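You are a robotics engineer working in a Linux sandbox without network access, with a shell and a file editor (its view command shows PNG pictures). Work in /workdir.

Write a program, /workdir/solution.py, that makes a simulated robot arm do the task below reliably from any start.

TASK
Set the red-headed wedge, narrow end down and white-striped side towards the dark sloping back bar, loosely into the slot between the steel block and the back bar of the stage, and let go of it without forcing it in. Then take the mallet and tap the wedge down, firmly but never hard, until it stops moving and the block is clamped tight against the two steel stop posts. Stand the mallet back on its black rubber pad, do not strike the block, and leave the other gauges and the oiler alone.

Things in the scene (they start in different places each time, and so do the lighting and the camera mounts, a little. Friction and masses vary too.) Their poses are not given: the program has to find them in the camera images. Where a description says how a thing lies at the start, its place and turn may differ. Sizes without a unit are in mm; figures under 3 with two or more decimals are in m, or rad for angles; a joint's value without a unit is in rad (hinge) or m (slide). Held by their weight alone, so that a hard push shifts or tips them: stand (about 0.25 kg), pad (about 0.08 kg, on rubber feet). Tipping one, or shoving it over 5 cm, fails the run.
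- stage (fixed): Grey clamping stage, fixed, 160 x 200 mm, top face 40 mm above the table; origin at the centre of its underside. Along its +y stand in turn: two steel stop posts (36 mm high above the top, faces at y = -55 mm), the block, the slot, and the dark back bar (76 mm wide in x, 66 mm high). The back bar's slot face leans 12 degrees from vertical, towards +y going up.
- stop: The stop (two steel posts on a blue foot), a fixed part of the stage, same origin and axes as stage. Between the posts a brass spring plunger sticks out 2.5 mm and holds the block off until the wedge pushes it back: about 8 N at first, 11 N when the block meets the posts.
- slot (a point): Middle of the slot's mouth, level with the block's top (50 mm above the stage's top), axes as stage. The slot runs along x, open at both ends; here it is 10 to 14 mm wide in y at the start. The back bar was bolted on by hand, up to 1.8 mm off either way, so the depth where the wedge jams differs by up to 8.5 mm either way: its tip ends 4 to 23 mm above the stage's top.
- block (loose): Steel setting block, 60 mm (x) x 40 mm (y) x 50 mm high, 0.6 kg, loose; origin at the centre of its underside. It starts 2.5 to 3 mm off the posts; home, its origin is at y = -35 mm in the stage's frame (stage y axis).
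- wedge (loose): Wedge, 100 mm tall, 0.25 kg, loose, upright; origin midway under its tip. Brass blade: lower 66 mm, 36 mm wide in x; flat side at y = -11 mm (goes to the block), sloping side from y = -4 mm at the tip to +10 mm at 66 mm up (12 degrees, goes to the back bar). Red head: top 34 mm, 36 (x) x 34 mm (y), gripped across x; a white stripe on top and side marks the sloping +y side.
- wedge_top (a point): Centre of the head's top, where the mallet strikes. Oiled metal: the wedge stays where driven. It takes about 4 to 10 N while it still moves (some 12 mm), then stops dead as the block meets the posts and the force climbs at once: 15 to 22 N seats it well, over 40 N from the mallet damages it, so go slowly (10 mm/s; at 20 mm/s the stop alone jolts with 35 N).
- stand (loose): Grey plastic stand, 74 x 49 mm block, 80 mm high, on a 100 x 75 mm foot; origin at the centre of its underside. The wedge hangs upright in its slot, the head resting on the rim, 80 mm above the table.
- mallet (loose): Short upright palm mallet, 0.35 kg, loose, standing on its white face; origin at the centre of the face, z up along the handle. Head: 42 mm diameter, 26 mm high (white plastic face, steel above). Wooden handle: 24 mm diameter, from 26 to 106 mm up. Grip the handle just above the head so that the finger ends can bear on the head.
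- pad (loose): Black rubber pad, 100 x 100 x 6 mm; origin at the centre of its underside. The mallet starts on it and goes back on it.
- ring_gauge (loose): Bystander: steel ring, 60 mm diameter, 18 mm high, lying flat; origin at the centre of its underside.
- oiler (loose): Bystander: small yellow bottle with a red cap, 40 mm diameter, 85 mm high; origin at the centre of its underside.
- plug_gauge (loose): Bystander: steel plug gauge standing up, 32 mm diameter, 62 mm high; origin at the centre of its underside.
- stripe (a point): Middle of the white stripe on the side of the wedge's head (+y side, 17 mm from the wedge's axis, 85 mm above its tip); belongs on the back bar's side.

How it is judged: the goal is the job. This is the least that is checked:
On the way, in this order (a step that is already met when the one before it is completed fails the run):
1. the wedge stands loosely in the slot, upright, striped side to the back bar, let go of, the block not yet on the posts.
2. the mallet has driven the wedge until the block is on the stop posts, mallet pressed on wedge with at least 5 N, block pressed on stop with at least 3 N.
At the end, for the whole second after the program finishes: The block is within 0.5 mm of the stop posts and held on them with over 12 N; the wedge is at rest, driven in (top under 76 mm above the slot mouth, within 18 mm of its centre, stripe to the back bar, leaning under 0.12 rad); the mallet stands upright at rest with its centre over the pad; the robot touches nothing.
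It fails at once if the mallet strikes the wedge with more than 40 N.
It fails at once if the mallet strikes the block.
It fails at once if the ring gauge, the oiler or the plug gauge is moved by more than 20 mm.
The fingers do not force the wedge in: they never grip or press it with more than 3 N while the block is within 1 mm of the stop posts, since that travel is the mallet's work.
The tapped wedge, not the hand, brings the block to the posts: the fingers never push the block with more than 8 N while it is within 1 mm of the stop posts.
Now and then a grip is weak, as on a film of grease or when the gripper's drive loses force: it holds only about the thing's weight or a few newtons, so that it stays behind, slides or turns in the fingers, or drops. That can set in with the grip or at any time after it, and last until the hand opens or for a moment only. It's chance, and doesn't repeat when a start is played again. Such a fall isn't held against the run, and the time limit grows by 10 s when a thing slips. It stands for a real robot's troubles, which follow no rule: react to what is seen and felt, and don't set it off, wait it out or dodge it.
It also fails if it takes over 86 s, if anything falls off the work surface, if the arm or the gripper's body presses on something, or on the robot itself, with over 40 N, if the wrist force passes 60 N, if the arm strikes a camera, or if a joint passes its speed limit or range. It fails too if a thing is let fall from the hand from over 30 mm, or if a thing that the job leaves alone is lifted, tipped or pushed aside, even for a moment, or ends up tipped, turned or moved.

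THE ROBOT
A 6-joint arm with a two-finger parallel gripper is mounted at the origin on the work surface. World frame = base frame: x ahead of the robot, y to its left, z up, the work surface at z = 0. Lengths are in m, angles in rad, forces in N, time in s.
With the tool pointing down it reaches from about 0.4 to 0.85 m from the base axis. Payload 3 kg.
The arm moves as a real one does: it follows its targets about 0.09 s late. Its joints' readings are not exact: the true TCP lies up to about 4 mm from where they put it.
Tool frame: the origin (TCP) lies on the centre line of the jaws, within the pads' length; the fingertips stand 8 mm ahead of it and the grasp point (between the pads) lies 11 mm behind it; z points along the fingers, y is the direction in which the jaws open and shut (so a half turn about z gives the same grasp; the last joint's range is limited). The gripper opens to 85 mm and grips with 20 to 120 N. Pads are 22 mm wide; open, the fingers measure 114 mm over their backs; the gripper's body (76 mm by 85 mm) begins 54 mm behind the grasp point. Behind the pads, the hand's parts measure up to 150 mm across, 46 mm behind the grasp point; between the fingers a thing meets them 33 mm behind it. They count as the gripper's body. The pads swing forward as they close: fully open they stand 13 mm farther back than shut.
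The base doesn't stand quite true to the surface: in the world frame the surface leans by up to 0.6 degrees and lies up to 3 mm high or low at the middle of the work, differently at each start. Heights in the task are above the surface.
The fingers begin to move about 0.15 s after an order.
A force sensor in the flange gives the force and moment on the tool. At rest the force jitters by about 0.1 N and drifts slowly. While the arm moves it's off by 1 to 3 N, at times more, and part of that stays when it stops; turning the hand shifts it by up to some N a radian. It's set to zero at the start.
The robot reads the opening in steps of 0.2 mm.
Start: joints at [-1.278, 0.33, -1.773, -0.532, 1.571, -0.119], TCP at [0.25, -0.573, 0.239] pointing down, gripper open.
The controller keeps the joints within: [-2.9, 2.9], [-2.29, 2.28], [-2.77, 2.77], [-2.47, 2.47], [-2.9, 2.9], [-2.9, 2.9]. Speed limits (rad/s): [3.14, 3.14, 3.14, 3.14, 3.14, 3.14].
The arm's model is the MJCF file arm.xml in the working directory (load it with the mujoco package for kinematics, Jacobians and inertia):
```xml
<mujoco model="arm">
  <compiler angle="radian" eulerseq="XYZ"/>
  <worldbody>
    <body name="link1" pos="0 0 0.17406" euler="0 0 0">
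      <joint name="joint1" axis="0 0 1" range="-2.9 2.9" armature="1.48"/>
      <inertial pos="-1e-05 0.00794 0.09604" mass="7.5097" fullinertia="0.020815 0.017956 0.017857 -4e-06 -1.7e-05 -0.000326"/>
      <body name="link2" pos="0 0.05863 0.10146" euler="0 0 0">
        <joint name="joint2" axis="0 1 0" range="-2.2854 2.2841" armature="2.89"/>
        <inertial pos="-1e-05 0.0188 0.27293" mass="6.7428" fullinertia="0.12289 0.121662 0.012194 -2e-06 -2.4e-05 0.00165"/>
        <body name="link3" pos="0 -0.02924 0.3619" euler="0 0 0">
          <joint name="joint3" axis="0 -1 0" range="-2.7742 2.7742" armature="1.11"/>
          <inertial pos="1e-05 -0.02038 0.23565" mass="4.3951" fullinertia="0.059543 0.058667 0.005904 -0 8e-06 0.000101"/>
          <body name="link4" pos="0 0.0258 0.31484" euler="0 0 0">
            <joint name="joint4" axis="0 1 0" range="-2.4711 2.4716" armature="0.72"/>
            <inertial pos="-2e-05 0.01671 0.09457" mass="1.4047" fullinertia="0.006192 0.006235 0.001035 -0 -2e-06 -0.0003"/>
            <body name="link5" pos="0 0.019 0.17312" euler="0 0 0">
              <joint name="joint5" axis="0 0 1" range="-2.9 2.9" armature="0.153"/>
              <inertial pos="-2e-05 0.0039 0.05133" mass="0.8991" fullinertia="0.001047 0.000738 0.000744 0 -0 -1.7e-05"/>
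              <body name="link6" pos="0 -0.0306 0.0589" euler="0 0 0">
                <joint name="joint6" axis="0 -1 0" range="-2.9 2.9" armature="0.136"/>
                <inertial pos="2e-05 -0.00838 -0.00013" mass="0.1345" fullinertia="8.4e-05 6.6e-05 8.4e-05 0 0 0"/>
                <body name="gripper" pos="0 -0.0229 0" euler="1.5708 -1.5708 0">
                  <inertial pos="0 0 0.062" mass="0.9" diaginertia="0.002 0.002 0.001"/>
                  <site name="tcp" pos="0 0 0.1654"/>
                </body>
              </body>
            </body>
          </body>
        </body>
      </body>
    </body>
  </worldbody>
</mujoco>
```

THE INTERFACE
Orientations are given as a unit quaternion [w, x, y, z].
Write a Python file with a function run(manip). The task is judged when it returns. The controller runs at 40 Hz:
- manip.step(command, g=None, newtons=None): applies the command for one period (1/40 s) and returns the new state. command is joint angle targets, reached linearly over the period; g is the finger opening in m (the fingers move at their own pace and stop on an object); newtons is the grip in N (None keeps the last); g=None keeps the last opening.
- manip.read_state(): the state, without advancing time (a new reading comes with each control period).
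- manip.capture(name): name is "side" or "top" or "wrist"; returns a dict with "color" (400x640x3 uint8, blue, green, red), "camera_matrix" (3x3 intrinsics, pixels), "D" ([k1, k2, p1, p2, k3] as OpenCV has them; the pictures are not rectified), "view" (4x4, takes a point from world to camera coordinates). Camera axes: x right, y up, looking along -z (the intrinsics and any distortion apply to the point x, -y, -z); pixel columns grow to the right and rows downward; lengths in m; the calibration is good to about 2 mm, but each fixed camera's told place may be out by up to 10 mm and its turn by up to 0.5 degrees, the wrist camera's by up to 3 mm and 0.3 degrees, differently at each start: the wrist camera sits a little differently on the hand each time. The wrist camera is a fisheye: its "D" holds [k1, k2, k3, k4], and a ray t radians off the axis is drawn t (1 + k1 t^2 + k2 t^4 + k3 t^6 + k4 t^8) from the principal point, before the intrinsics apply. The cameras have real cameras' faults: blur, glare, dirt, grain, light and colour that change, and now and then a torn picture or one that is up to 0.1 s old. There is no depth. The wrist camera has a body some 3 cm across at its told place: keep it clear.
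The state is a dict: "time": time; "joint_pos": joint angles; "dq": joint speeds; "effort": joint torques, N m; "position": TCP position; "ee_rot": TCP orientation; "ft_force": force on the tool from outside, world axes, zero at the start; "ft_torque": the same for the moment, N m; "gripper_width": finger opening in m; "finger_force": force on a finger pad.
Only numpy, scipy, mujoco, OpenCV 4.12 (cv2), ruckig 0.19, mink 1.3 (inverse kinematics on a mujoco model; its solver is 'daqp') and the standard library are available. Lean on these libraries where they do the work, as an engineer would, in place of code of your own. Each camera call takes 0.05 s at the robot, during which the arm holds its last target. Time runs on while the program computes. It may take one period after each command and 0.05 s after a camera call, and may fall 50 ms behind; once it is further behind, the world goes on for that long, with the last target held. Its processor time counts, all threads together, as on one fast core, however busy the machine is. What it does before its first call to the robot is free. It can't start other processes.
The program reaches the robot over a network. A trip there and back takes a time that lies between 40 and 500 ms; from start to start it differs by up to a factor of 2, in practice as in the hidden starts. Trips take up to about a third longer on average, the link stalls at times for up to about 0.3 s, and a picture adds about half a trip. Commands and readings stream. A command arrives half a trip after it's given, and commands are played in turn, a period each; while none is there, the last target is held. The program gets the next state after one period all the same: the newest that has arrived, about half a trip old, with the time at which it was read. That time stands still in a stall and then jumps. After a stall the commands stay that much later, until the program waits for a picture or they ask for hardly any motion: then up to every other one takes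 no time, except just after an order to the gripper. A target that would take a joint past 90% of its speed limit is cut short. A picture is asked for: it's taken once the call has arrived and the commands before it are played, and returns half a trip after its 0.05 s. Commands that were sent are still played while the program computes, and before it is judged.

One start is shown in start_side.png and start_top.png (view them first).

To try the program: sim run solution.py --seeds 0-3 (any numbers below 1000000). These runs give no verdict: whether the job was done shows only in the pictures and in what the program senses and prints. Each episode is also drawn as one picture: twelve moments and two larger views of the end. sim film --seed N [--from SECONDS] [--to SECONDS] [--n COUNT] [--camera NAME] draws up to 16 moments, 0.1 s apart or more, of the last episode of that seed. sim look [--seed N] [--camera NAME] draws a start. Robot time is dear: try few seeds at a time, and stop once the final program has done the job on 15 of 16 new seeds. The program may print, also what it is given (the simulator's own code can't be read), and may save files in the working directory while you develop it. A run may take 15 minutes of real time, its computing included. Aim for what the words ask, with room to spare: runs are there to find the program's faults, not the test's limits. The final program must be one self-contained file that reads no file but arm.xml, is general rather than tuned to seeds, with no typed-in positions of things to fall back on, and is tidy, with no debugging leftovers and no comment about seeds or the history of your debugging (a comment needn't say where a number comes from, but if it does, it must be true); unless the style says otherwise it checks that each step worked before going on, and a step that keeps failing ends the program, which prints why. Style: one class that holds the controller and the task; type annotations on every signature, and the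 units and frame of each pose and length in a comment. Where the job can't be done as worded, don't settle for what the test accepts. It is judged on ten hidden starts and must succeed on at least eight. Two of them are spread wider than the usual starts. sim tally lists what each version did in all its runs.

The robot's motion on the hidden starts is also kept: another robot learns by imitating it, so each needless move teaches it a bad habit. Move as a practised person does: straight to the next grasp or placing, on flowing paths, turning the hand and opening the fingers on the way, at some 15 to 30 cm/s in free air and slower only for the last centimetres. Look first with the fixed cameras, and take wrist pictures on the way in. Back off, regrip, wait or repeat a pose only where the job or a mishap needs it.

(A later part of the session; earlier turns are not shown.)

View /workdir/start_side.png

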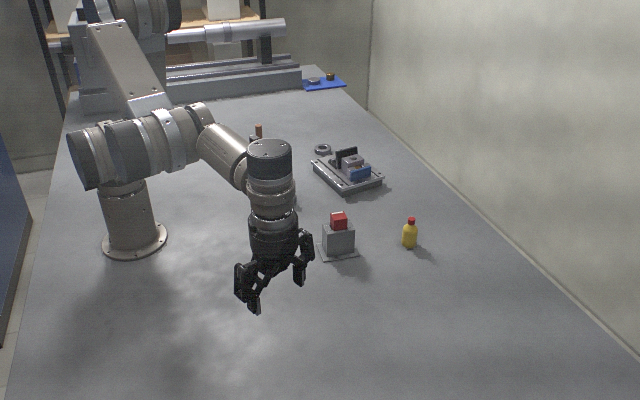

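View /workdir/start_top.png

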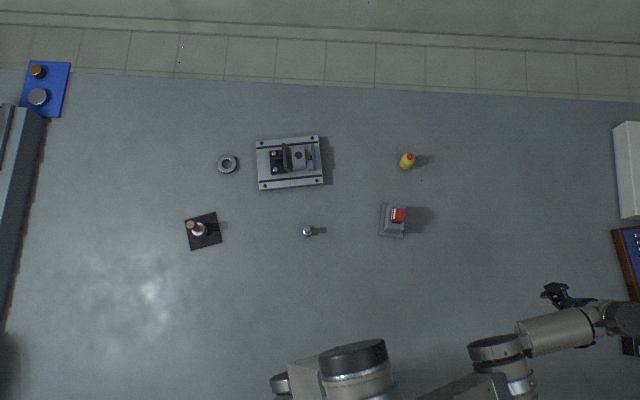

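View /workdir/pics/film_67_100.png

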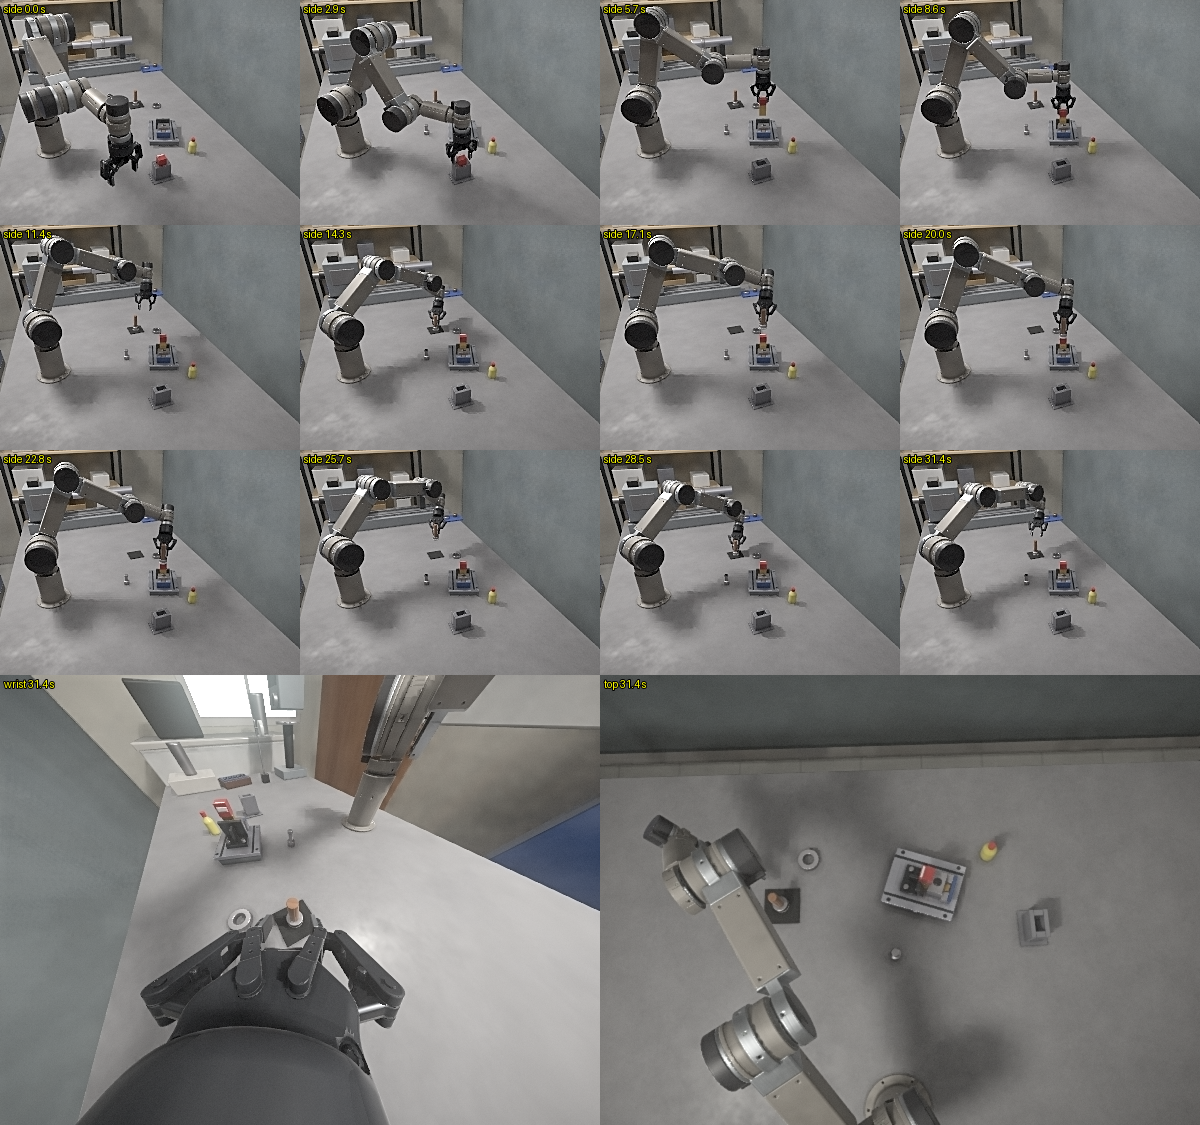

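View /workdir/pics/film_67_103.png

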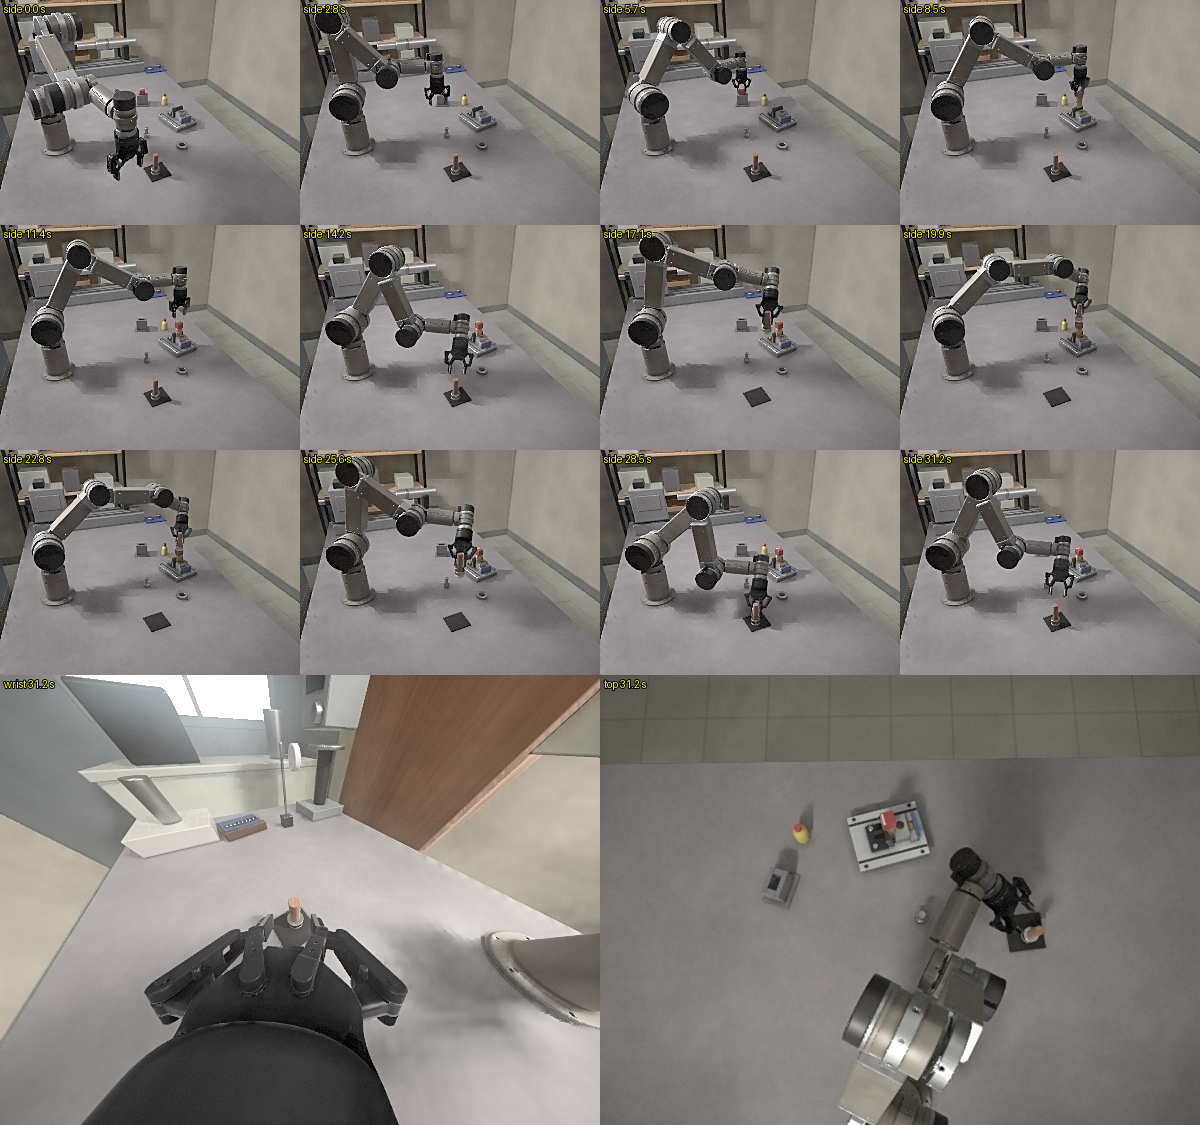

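```bash
cd /workdir && sim run solution.py --seeds 104-109
```

```text
seed 104: ran (32.38 s, 0.27 s of it while the program computed)
  peaks (forces smoothed over 0.04 s; joint_speed as a share of its limit): {'wrist_N': 17.86, 'joint_speed': 0.37}
  printed:
    The wedge slid 11.5 mm under 7 N; the last tap, of 21 N, moved it 0.1 mm.
    Done: the wedge is driven home and the mallet is back on its pad.
seed 105: ran (30.37 s, 0.29 s of it while the program computed)
  peaks (forces smoothed over 0.04 s; joint_speed as a share of its limit): {'wrist_N': 18.33, 'joint_speed': 0.4}
  printed:
    The wedge slid 11.7 mm under 7 N; the last tap, of 20 N, moved it 0.1 mm.
    Done: the wedge is driven home and the mallet is back on its pad.
seed 106: ran (32.62 s, 0.3 s of it while the program computed)
  peaks (forces smoothed over 0.04 s; joint_speed as a share of its limit): {'wrist_N': 20.63, 'joint_speed': 0.39}
  printed:
    The wedge slid 11.7 mm under 7 N; the last tap, of 22 N, moved it 0.1 mm.
    Done: the wedge is driven home and the mallet is back on its pad.
seed 107: ran (29.29 s, 0.28 s of it while the program computed)
  peaks (forces smoothed over 0.04 s; joint_speed as a share of its limit): {'wrist_N': 16.57, 'joint_speed': 0.42}
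  printed:
    The wedge slid 11.9 mm under 6 N; the last tap, of 19 N, moved it 0.1 mm.
    Done: the wedge is driven home and the mallet is back on its pad.
seed 108: ran (33.17 s, 0.42 s of it while the program computed)
  peaks (forces smoothed over 0.04 s; joint_speed as a share of its limit): {'wrist_N': 18.97, 'joint_speed': 0.54}
  printed:
    The wedge slid 10.9 mm under 6 N; the last tap, of 22 N, moved it 0.1 mm.
    Done: the wedge is driven home and the mallet is back on its pad.
seed 109: ran (31.27 s, 0.42 s of it while the program computed)
  peaks (forces smoothed over 0.04 s; joint_speed as a share of its limit): {'wrist_N': 18.65, 'joint_speed': 0.49}
  printed:
    The wedge slid 11.0 mm under 6 N; the last tap, of 22 N, moved it 0.2 mm.
    Done: the wedge is driven home and the mallet is back on its pad.
seed 104 drawn, picture: /workdir/pics/film_73_104.png
seed 105 drawn, picture: /workdir/pics/film_73_105.png
seed 106 drawn, picture: /workdir/pics/film_73_106.png
seed 107 drawn, picture: /workdir/pics/film_73_107.png
seed 108 drawn, picture: /workdir/pics/film_73_108.png
seed 109 drawn, picture: /workdir/pics/film_73_109.png
6 run
```

```bash
cd /workdir && sim run solution.py --seeds 110-115; sim tally | tail -3
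```

```text
seed 110: ran (33.0 s, 0.43 s of it while the program computed)
  peaks (forces smoothed over 0.04 s; joint_speed as a share of its limit): {'wrist_N': 20.95, 'joint_speed': 0.35}
  printed:
    The wedge slid 11.5 mm under 9 N; the last tap, of 24 N, moved it 0.1 mm.
    Done: the wedge is driven home and the mallet is back on its pad.
seed 111: ran (30.63 s, 0.31 s of it while the program computed)
  peaks (forces smoothed over 0.04 s; joint_speed as a share of its limit): {'wrist_N': 19.03, 'joint_speed': 0.57}
  printed:
    The wedge slid 10.8 mm under 7 N; the last tap, of 22 N, moved it 0.0 mm.
    Done: the wedge is driven home and the mallet is back on its pad.
seed 112: ran (33.87 s, 0.31 s of it while the program computed)
  peaks (forces smoothed over 0.04 s; joint_speed as a share of its limit): {'wrist_N': 19.58, 'joint_speed': 0.39}
  printed:
    The wedge slid 20.3 mm under 9 N; the last tap, of 23 N, moved it 0.1 mm.
    Done: the wedge is driven home and the mallet is back on its pad.
seed 113: ran (31.95 s, 0.29 s of it while the program computed)
  peaks (forces smoothed over 0.04 s; joint_speed as a share of its limit): {'wrist_N': 16.32, 'joint_speed': 0.47}
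  printed:
    The wedge slid 11.3 mm under 6 N; the last tap, of 19 N, moved it 0.1 mm.
    Done: the wedge is driven home and the mallet is back on its pad.
seed 114: ran (30.97 s, 0.32 s of it while the program computed)
  peaks (forces smoothed over 0.04 s; joint_speed as a share of its limit): {'wrist_N': 20.17, 'joint_speed': 0.35}
  printed:
    The wedge slid 10.7 mm under 7 N; the last tap, of 20 N, moved it 0.0 mm.
    Done: the wedge is driven home and the mallet is back on its pad.
seed 115: ran (29.76 s, 0.36 s of it while the program computed)
  peaks (forces smoothed over 0.04 s; joint_speed as a share of its limit): {'wrist_N': 17.07, 'joint_speed': 0.43}
  printed:
    The wedge slid 10.9 mm under 6 N; the last tap, of 20 N, moved it 0.1 mm.
    Done: the wedge is driven home and the mallet is back on its pad.
seed 110 drawn, picture: /workdir/pics/film_79_110.png
seed 111 drawn, picture: /workdir/pics/film_79_111.png
seed 112 drawn, picture: /workdir/pics/film_79_112.png
seed 113 drawn, picture: /workdir/pics/film_79_113.png
seed 114 drawn, picture: /workdir/pics/film_79_114.png
seed 115 drawn, picture: /workdir/pics/film_79_115.png
6 run
version 17, dev.py: 3 runs, on seeds 1,16-17; peak wrist force 19 N, highest fall 111 mm, largest shift of a thing to be left alone 3 mm
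version 18, dev.py: 2 runs, on seeds 18-19; peak wrist force 20 N, highest fall 192 mm, largest shift of a thing to be left alone 3 mm
version 19, solution.py as it stands: 16 runs, on seeds 100-115; peak wrist force 21 N, highest fall 1 mm, largest shift of a thing to be left alone 6 mm
```

```bash
cd /workdir && sim --help 2>&1 | head -30; sim tally --help 2>&1 | head; sim film --seed 112 --from 7 --to 26 --n 16 --camera wrist; python - <<'P'
import cv2,glob,numpy as np
fs=[sorted(glob.glob(f'pics/film_*_{s}.png'))[0] for s in range(100,116)]
print(fs)
t=[cv2.imread(f)[675:,600:] for f in fs]
for k in range(2):
    u=t[8*k:8*k+8]+[np.zeros_like(t[0])]
    cv2.imwrite(f'pics/ends{k}.png',np.vstack([np.hstack(u[3*i:3*i+3]) for i in range(3)]))
P
```

View /workdir/pics/film_79_112.png

```text
usage: sim [-h] {run,look,film,tally} ...

positional arguments:
  {run,look,film,tally}

options:
  -h, --help            show this help message and exit
usage: sim tally [-h] [program]

positional arguments:
  program

options:
  -h, --help  show this help message and exit
picture: /workdir/pics/part_3_112.png
['pics/film_67_100.png', 'pics/film_67_101.png', 'pics/film_67_102.png', 'pics/film_67_103.png', 'pics/film_73_104.png', 'pics/film_73_105.png', 'pics/film_73_106.png', 'pics/film_73_107.png', 'pics/film_73_108.png', 'pics/film_73_109.png', 'pics/film_79_110.png', 'pics/film_79_111.png', 'pics/film_79_112.png', 'pics/film_79_113.png', 'pics/film_79_114.png', 'pics/film_79_115.png']
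```

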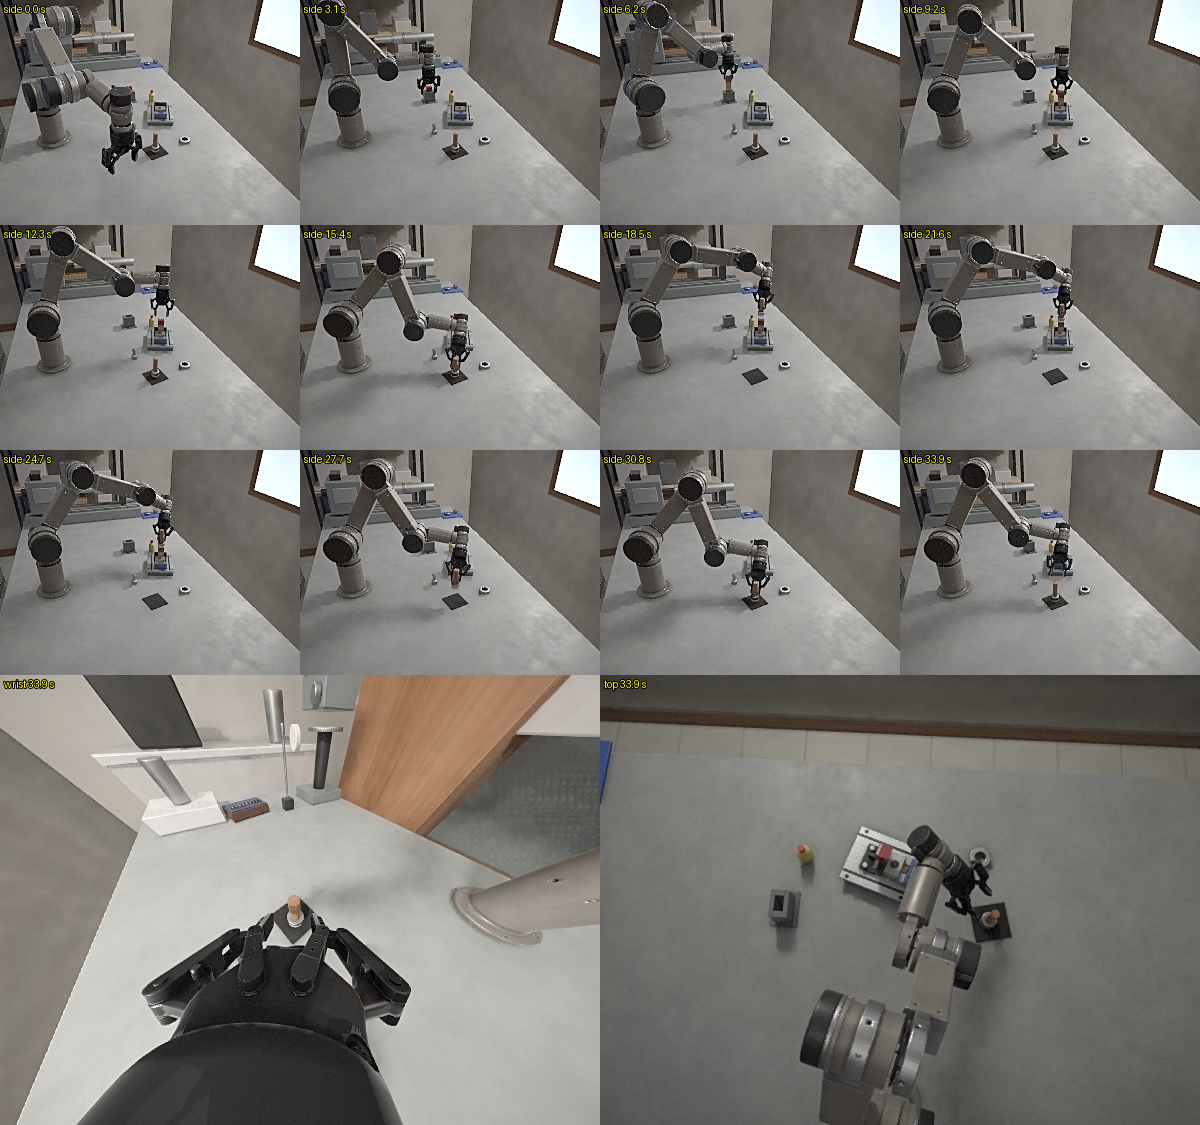

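View /workdir/pics/part_3_112.png

View /workdir/pics/ends0.png

View /workdir/pics/ends1.png

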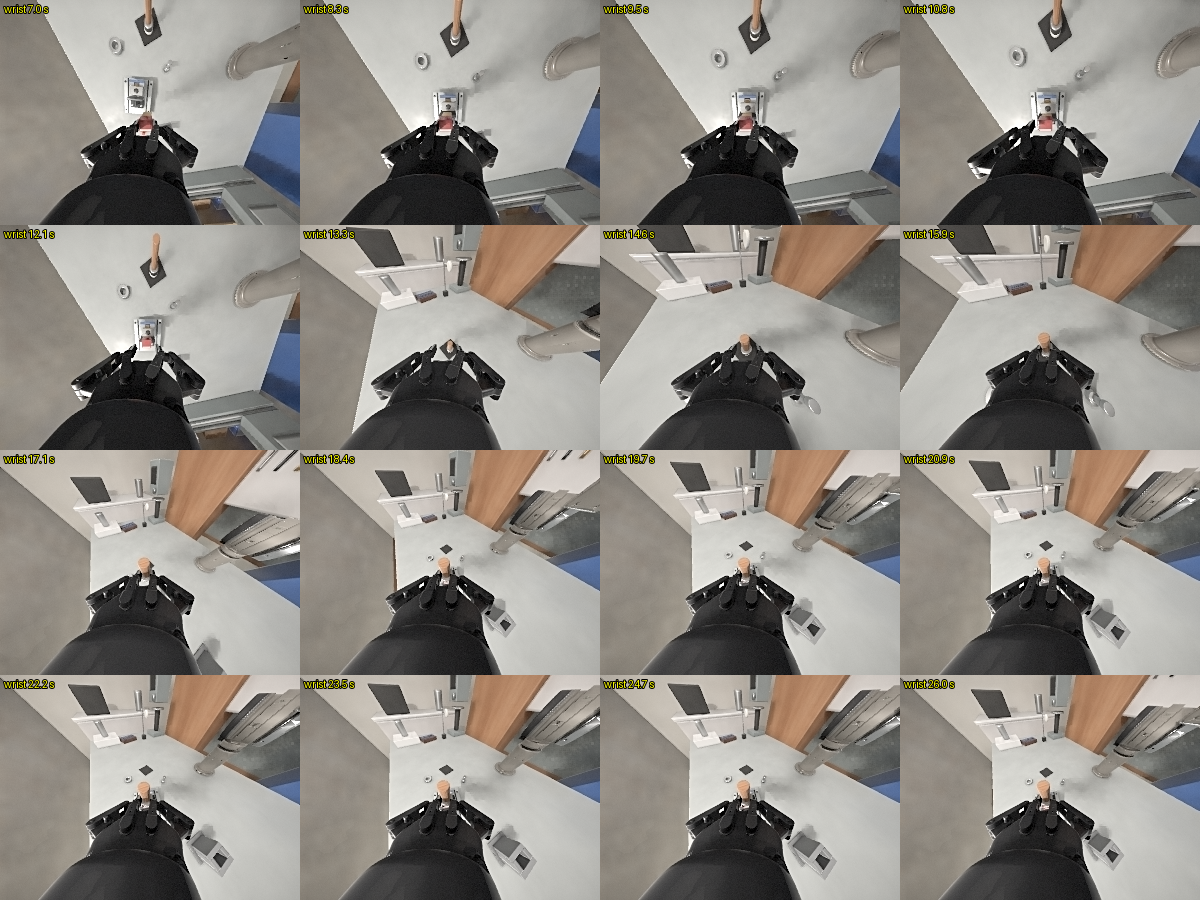

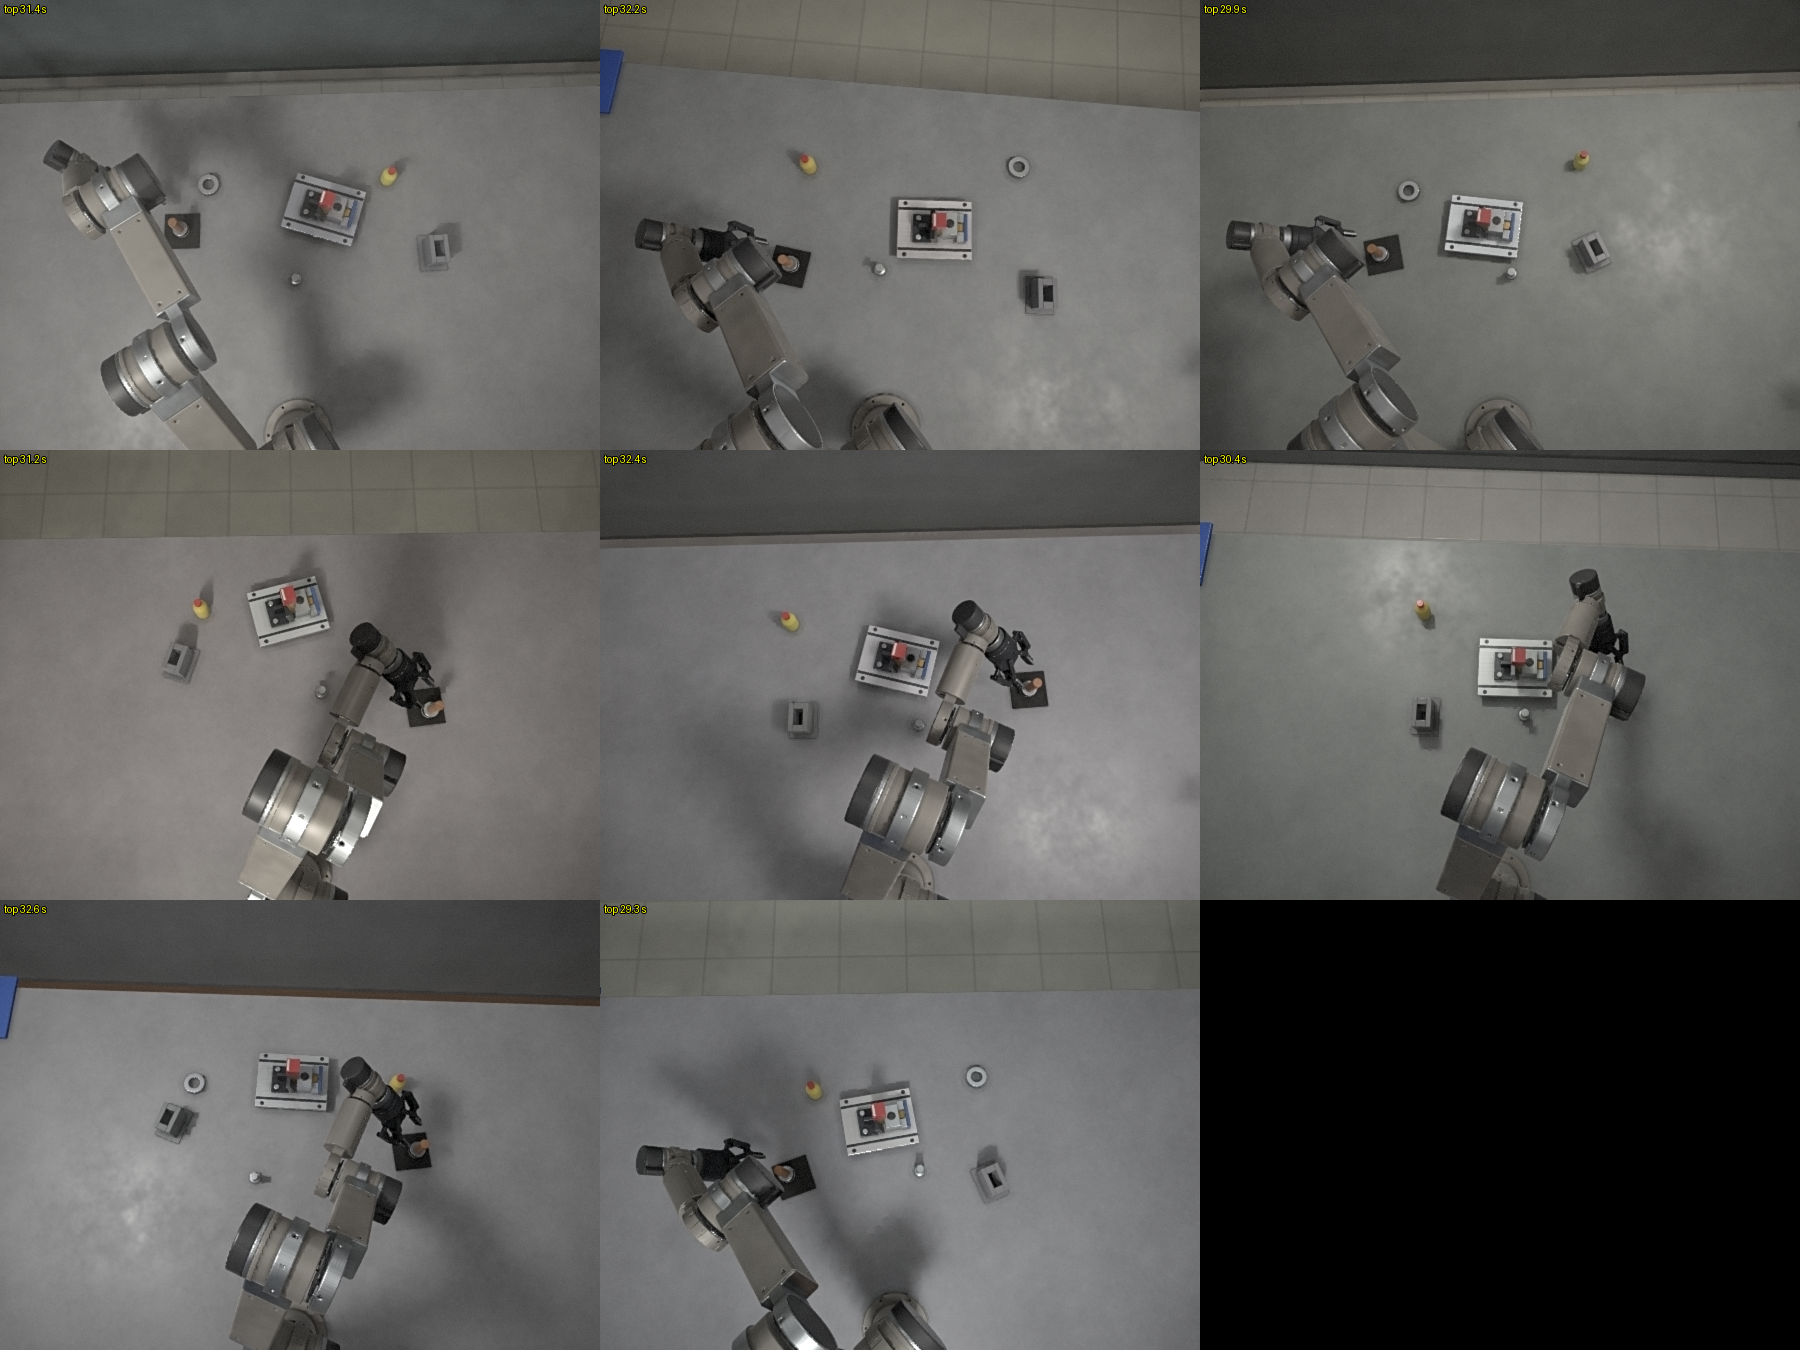

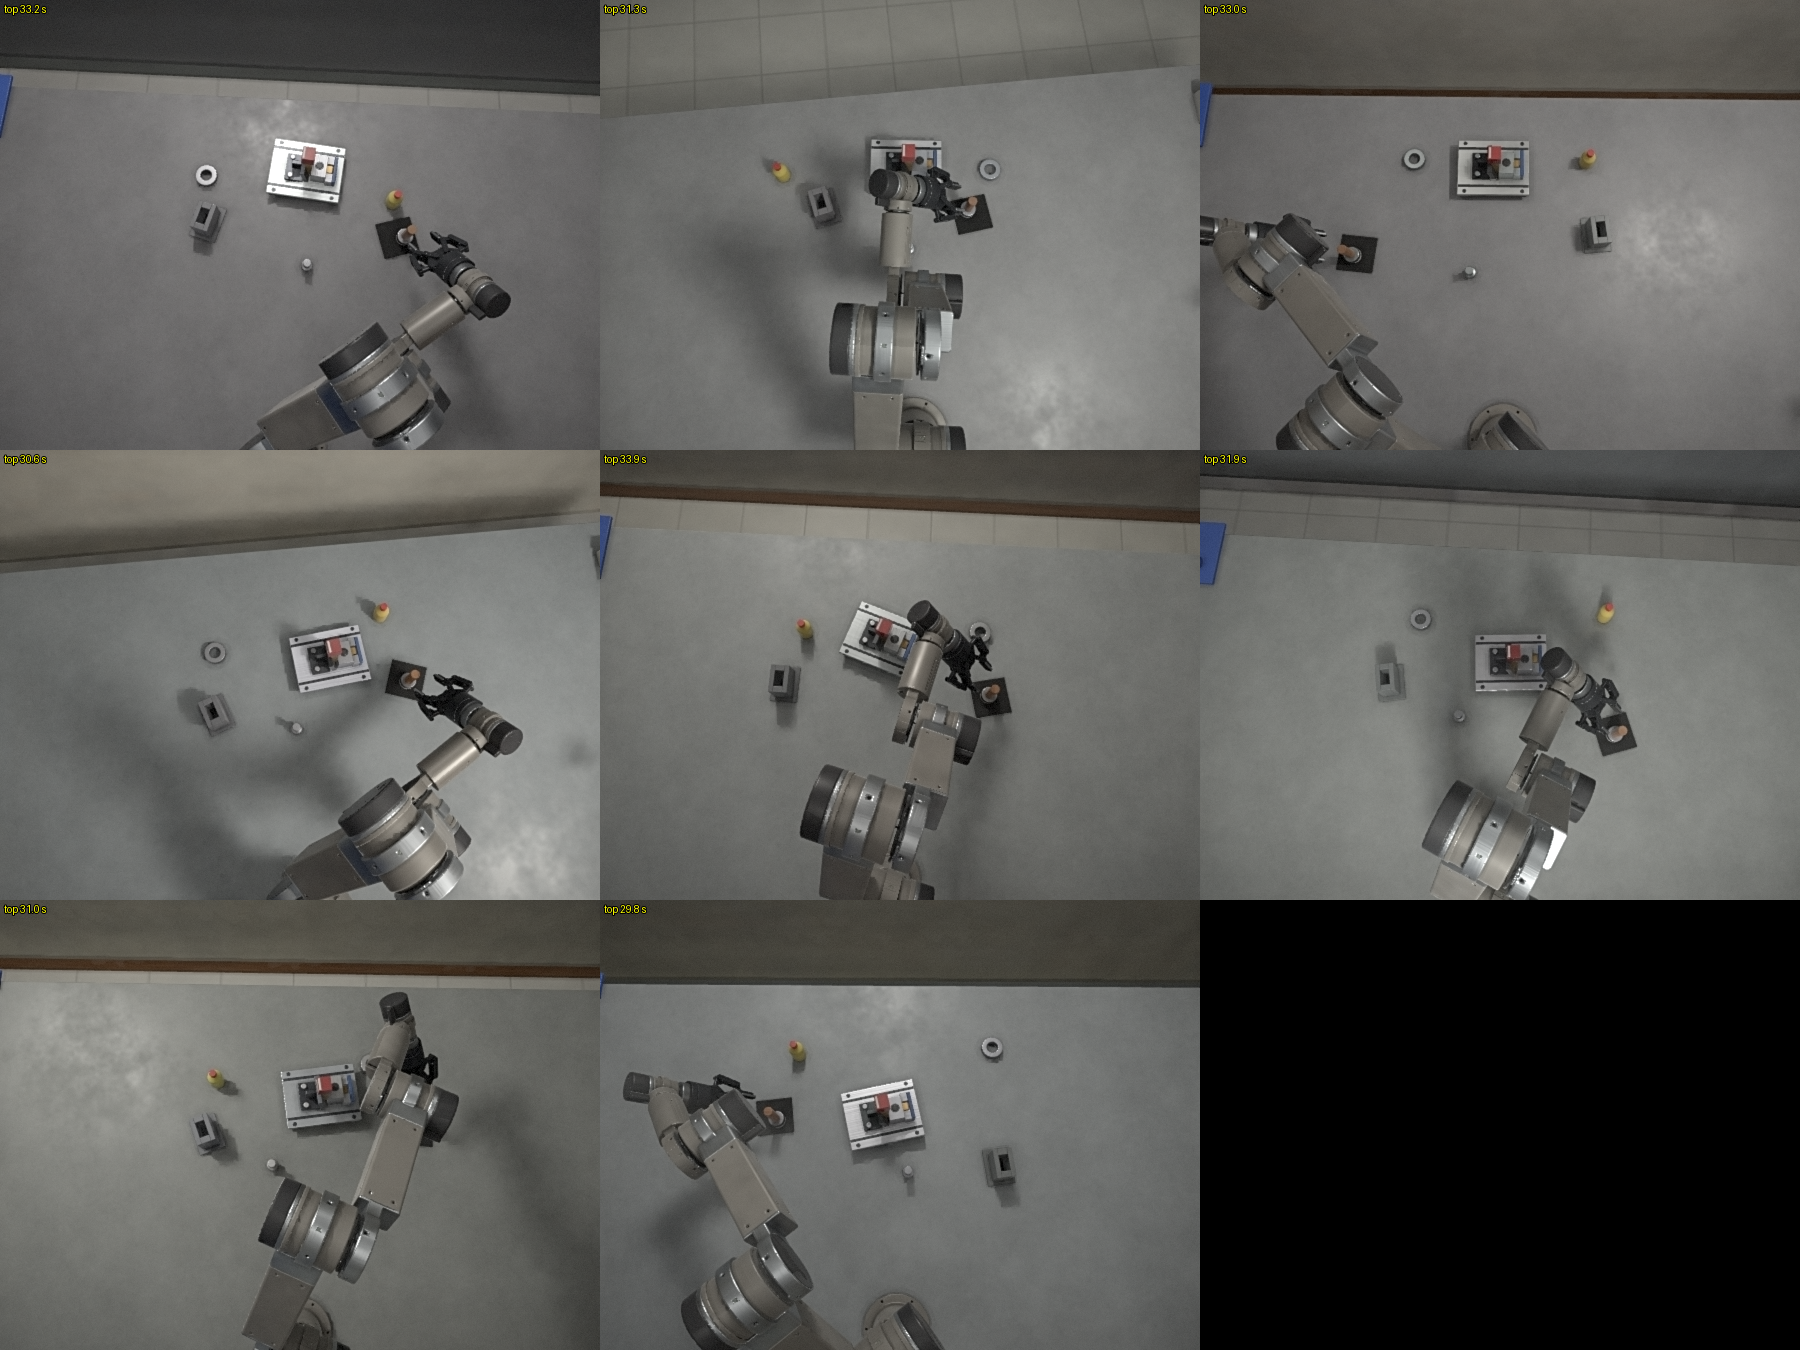

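```bash
cd /workdir && sim film --help; sim look --seed 100 --camera top; sim film --seed 100 --from 0 --to 31 --n 2 --camera top; python -c "
import cv2,glob,os
for f in sorted(glob.glob('pics/*'),key=os.path.getmtime)[-2:]: print(f,cv2.imread(f).shape)"
```

```text
usage: sim film [-h] [--seed SEED] [--from START] [--to STOP] [--n N]
                [--camera CAMERA]

options:
  -h, --help       show this help message and exit
  --seed SEED
  --from START
  --to STOP
  --n N
  --camera CAMERA
picture: /workdir/pics/look_4.png
picture: /workdir/pics/part_4_100.png
pics/look_4.png (400, 640, 3)
pics/part_4_100.png (450, 1200, 3)
```

```bash
cd /workdir && for s in $(seq 100 115); do f=$(sim film --seed $s --from 0 --to 20 --n 2 --camera top | awk '{print $2}'); cp $f pics/se_$s.png; done; python - <<'P'
import cv2,numpy as np
t=[]
for s in range(100,116):
    a=cv2.imread(f'pics/se_{s}.png')[:,:600].astype(np.float32)
    import glob
    b=cv2.imread(sorted(glob.glob(f'pics/film_*_{s}.png'))[0])[675:,600:].astype(np.float32)
    b*=np.median(a[100:330,130:480],axis=(0,1))/np.median(b[100:330,130:480],axis=(0,1))
    d=np.clip(128+2*(b-a),0,255)[110:340,130:480]
    d=cv2.resize(d,None,fx=1.4,fy=1.4).astype(np.uint8); cv2.putText(d,str(s),(3,15),0,0.5,(0,0,255),1)
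    t.append(d)
cv2.imwrite('pics/diff.png',np.vstack([np.hstack(t[4*i:4*i+4]) for i in range(4)]))
P
```

View /workdir/pics/diff.png

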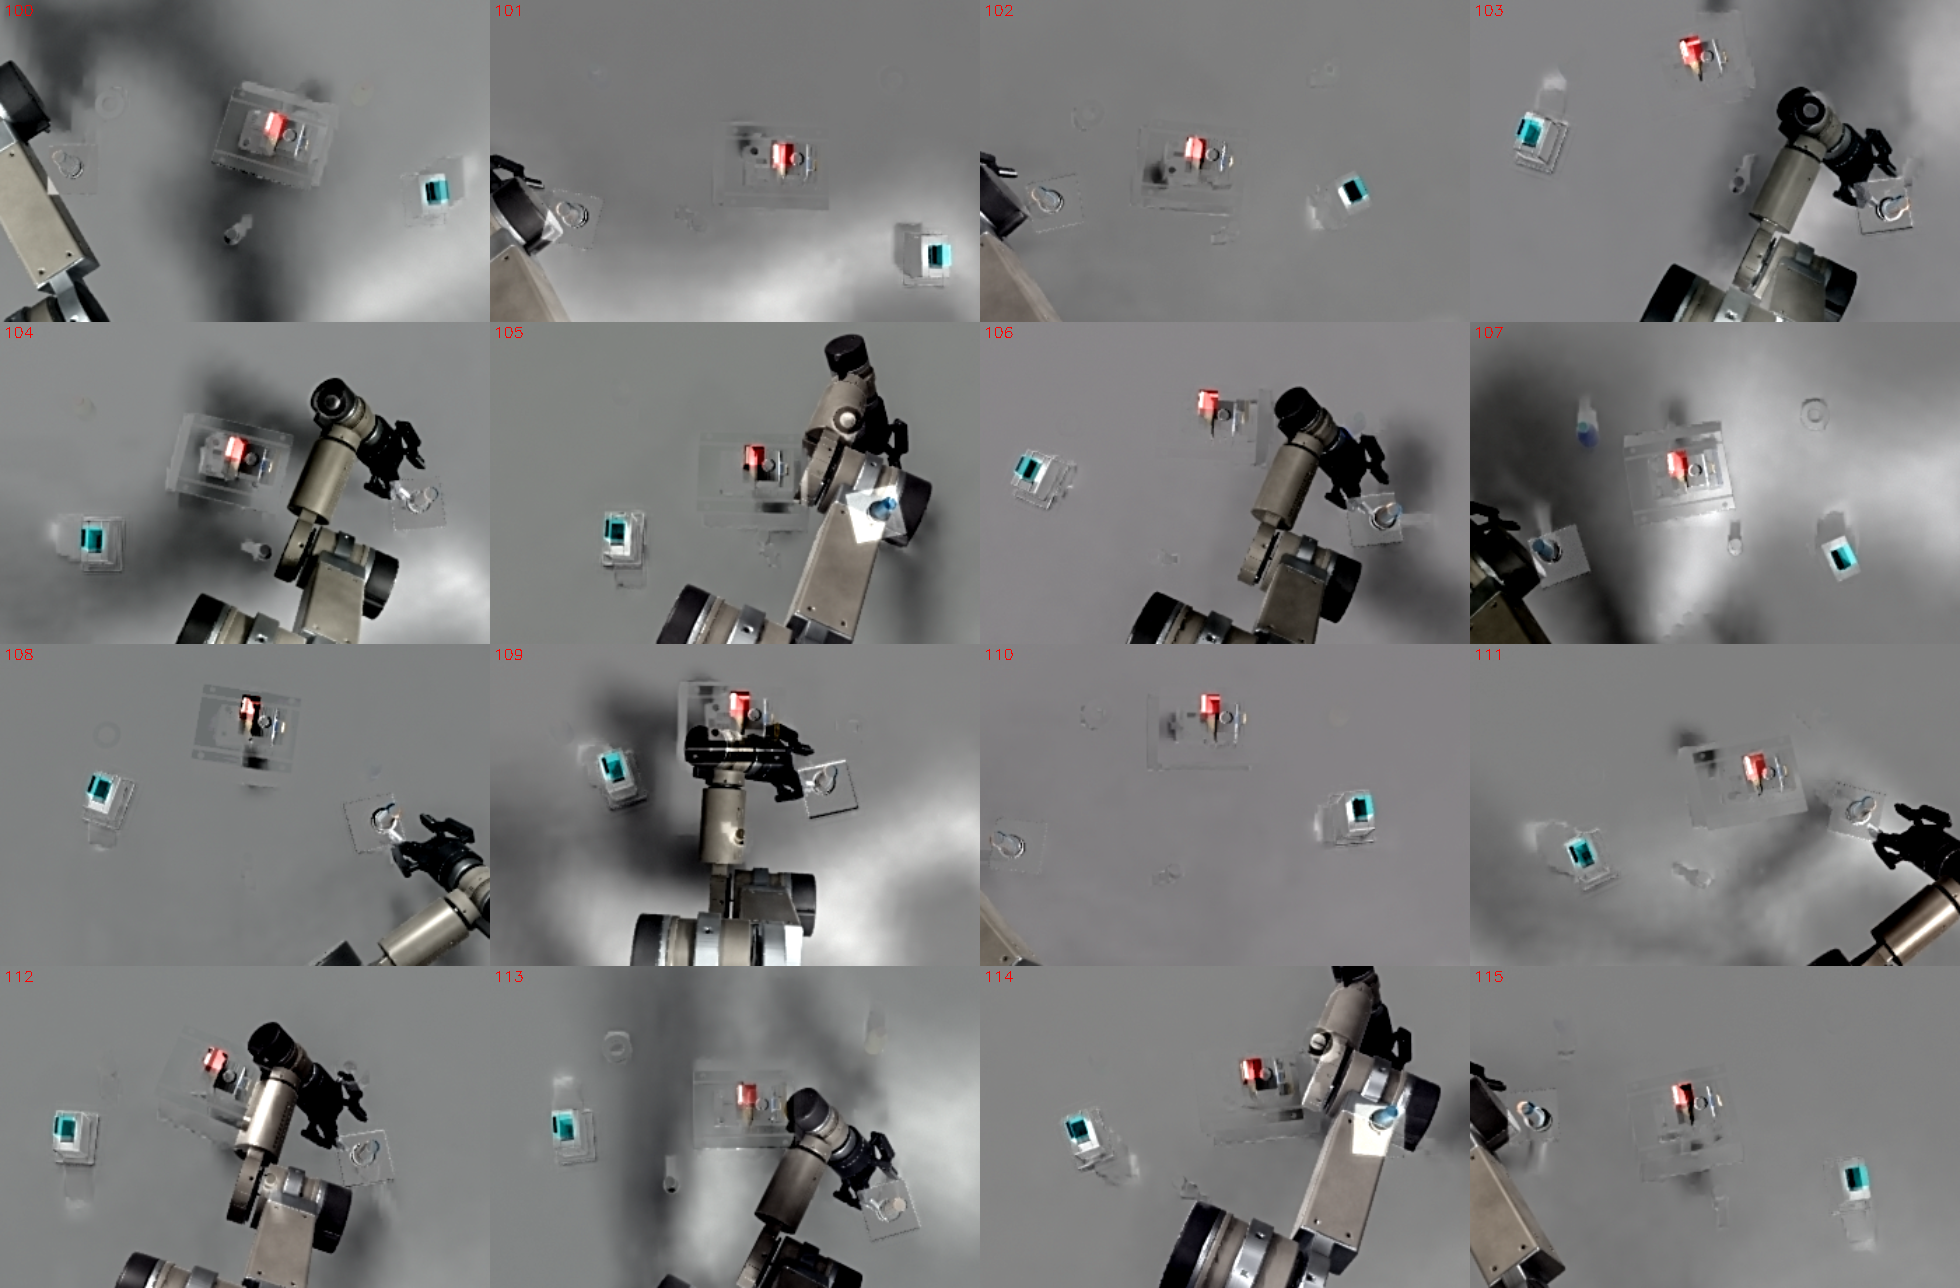

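```bash
cd /workdir && a=$(sim film --seed 112 --from 19.3 --to 25.5 --n 2 --camera wrist | awk '{print $2}'); b=$(sim film --seed 112 --from 12.3 --to 33 --n 2 --camera side | awk '{print $2}'); c=$(sim film --seed 105 --from 29 --to 30.3 --n 2 --camera wrist | awk '{print $2}'); d=$(sim film --seed 114 --from 29 --to 30.9 --n 2 --camera wrist | awk '{print $2}'); python - $a $b $c $d <<'P'
import cv2,sys,numpy as np
a,b,c,d=[cv2.imread(f) for f in sys.argv[1:]]
z=lambda im,x,y,w: cv2.resize(im[y:y+w,x:x+w],(450,450),interpolation=cv2.INTER_CUBIC)
cv2.imwrite('pics/z.png',np.vstack([np.hstack([z(a,240,195,100),z(a,840,195,100),z(c,820,190,150)]),np.hstack([z(b,275,165,90),z(b,875,165,90),z(d,820,190,150)])]))
P
```

View /workdir/pics/z.png

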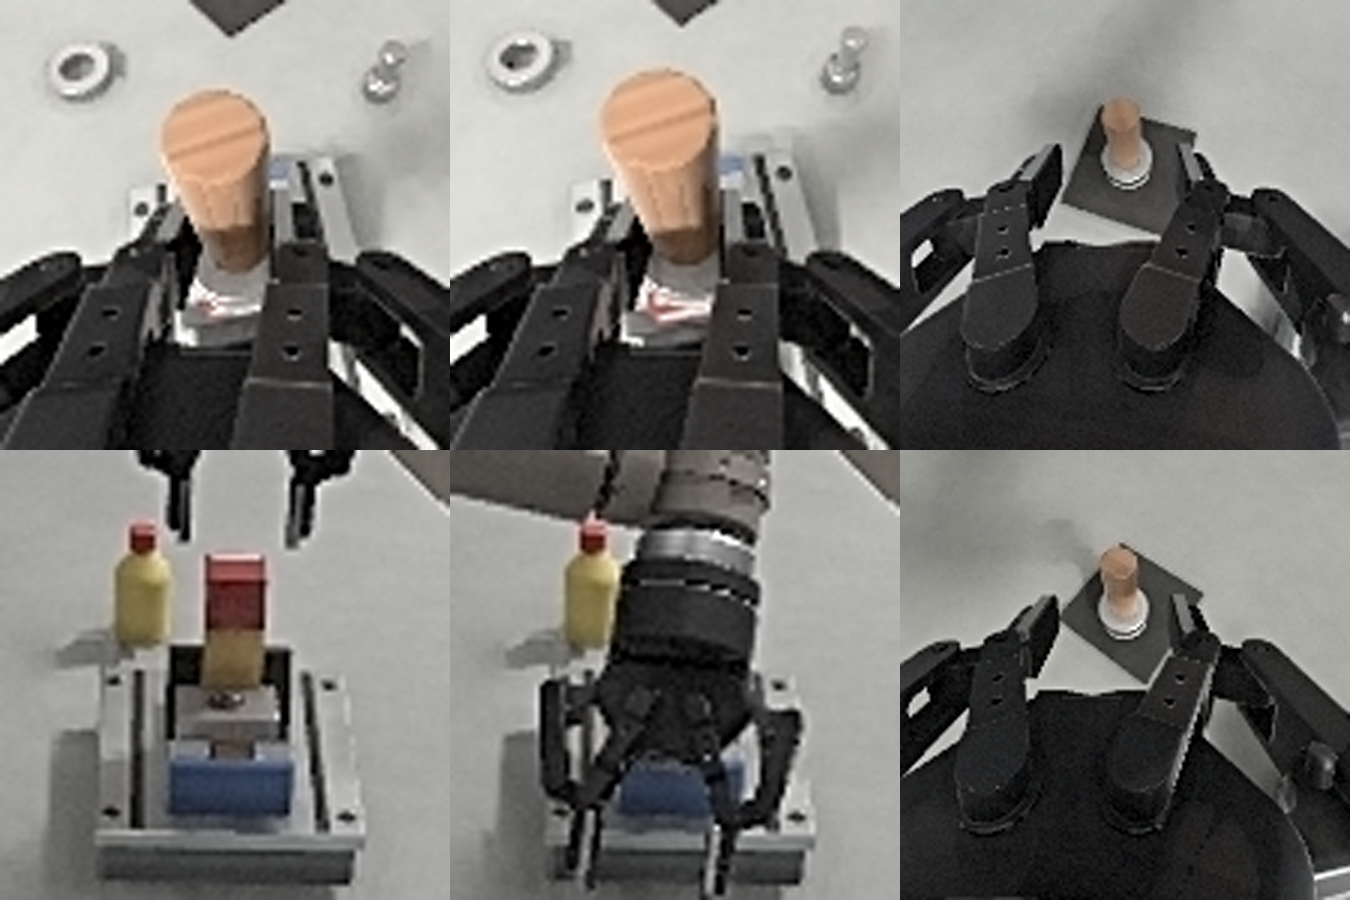

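```bash
cd /workdir && b=$(sim film --seed 112 --from 12.3 --to 26.9 --n 2 --camera side | awk '{print $2}'); c=$(sim film --seed 113 --from 12.3 --to 26 --n 2 --camera side | awk '{print $2}'); python - $b <<'P'
import cv2,sys,numpy as np
b=cv2.imread(sys.argv[1])
z=lambda im,x,y,w: cv2.resize(im[y:y+w,x:x+w],(540,540),interpolation=cv2.INTER_CUBIC)
cv2.imwrite('pics/z.png',np.hstack([z(b,275,165,90),z(b,875,165,90)]))
P
grep -nE "DBG|_sh\b|seed|debug|TODO|open\(|print" solution.py; sim tally | tail -1
```

View /workdir/pics/z.png

```text
556:                    print(f"{self.state['time']:.1f} s: trying to {goal}: {setback}")
558:                print(f"Stopped: could not {goal}.")
560:        print("Done: the wedge is driven home and the mallet is back on its pad.")
627:        print(f"The wedge slid {(touch - height) / MM:.1f} mm under {sliding:.0f} N; "
1039:    def solve(self, tool: Array, seed: Array, rounds: int) -> Array:
1040:        """Joint angles (rad) for a tool pose, by inverse kinematics from `seed` (rad)."""
1041:        self.arm.update(seed)
version 19, solution.py as it stands: 16 runs, on seeds 100-115; peak wrist force 21 N, highest fall 1 mm, largest shift of a thing to be left alone 6 mm
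```

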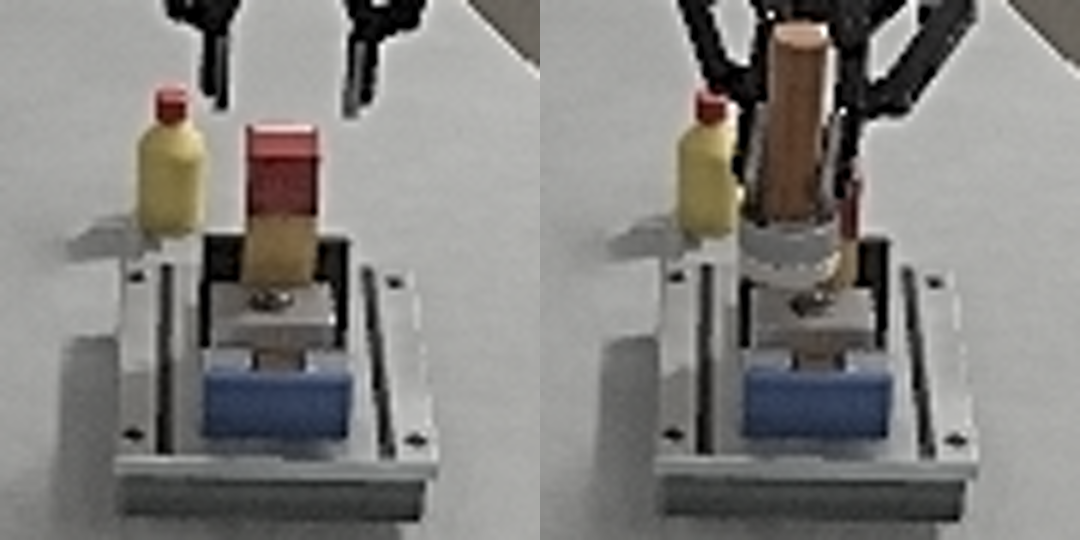

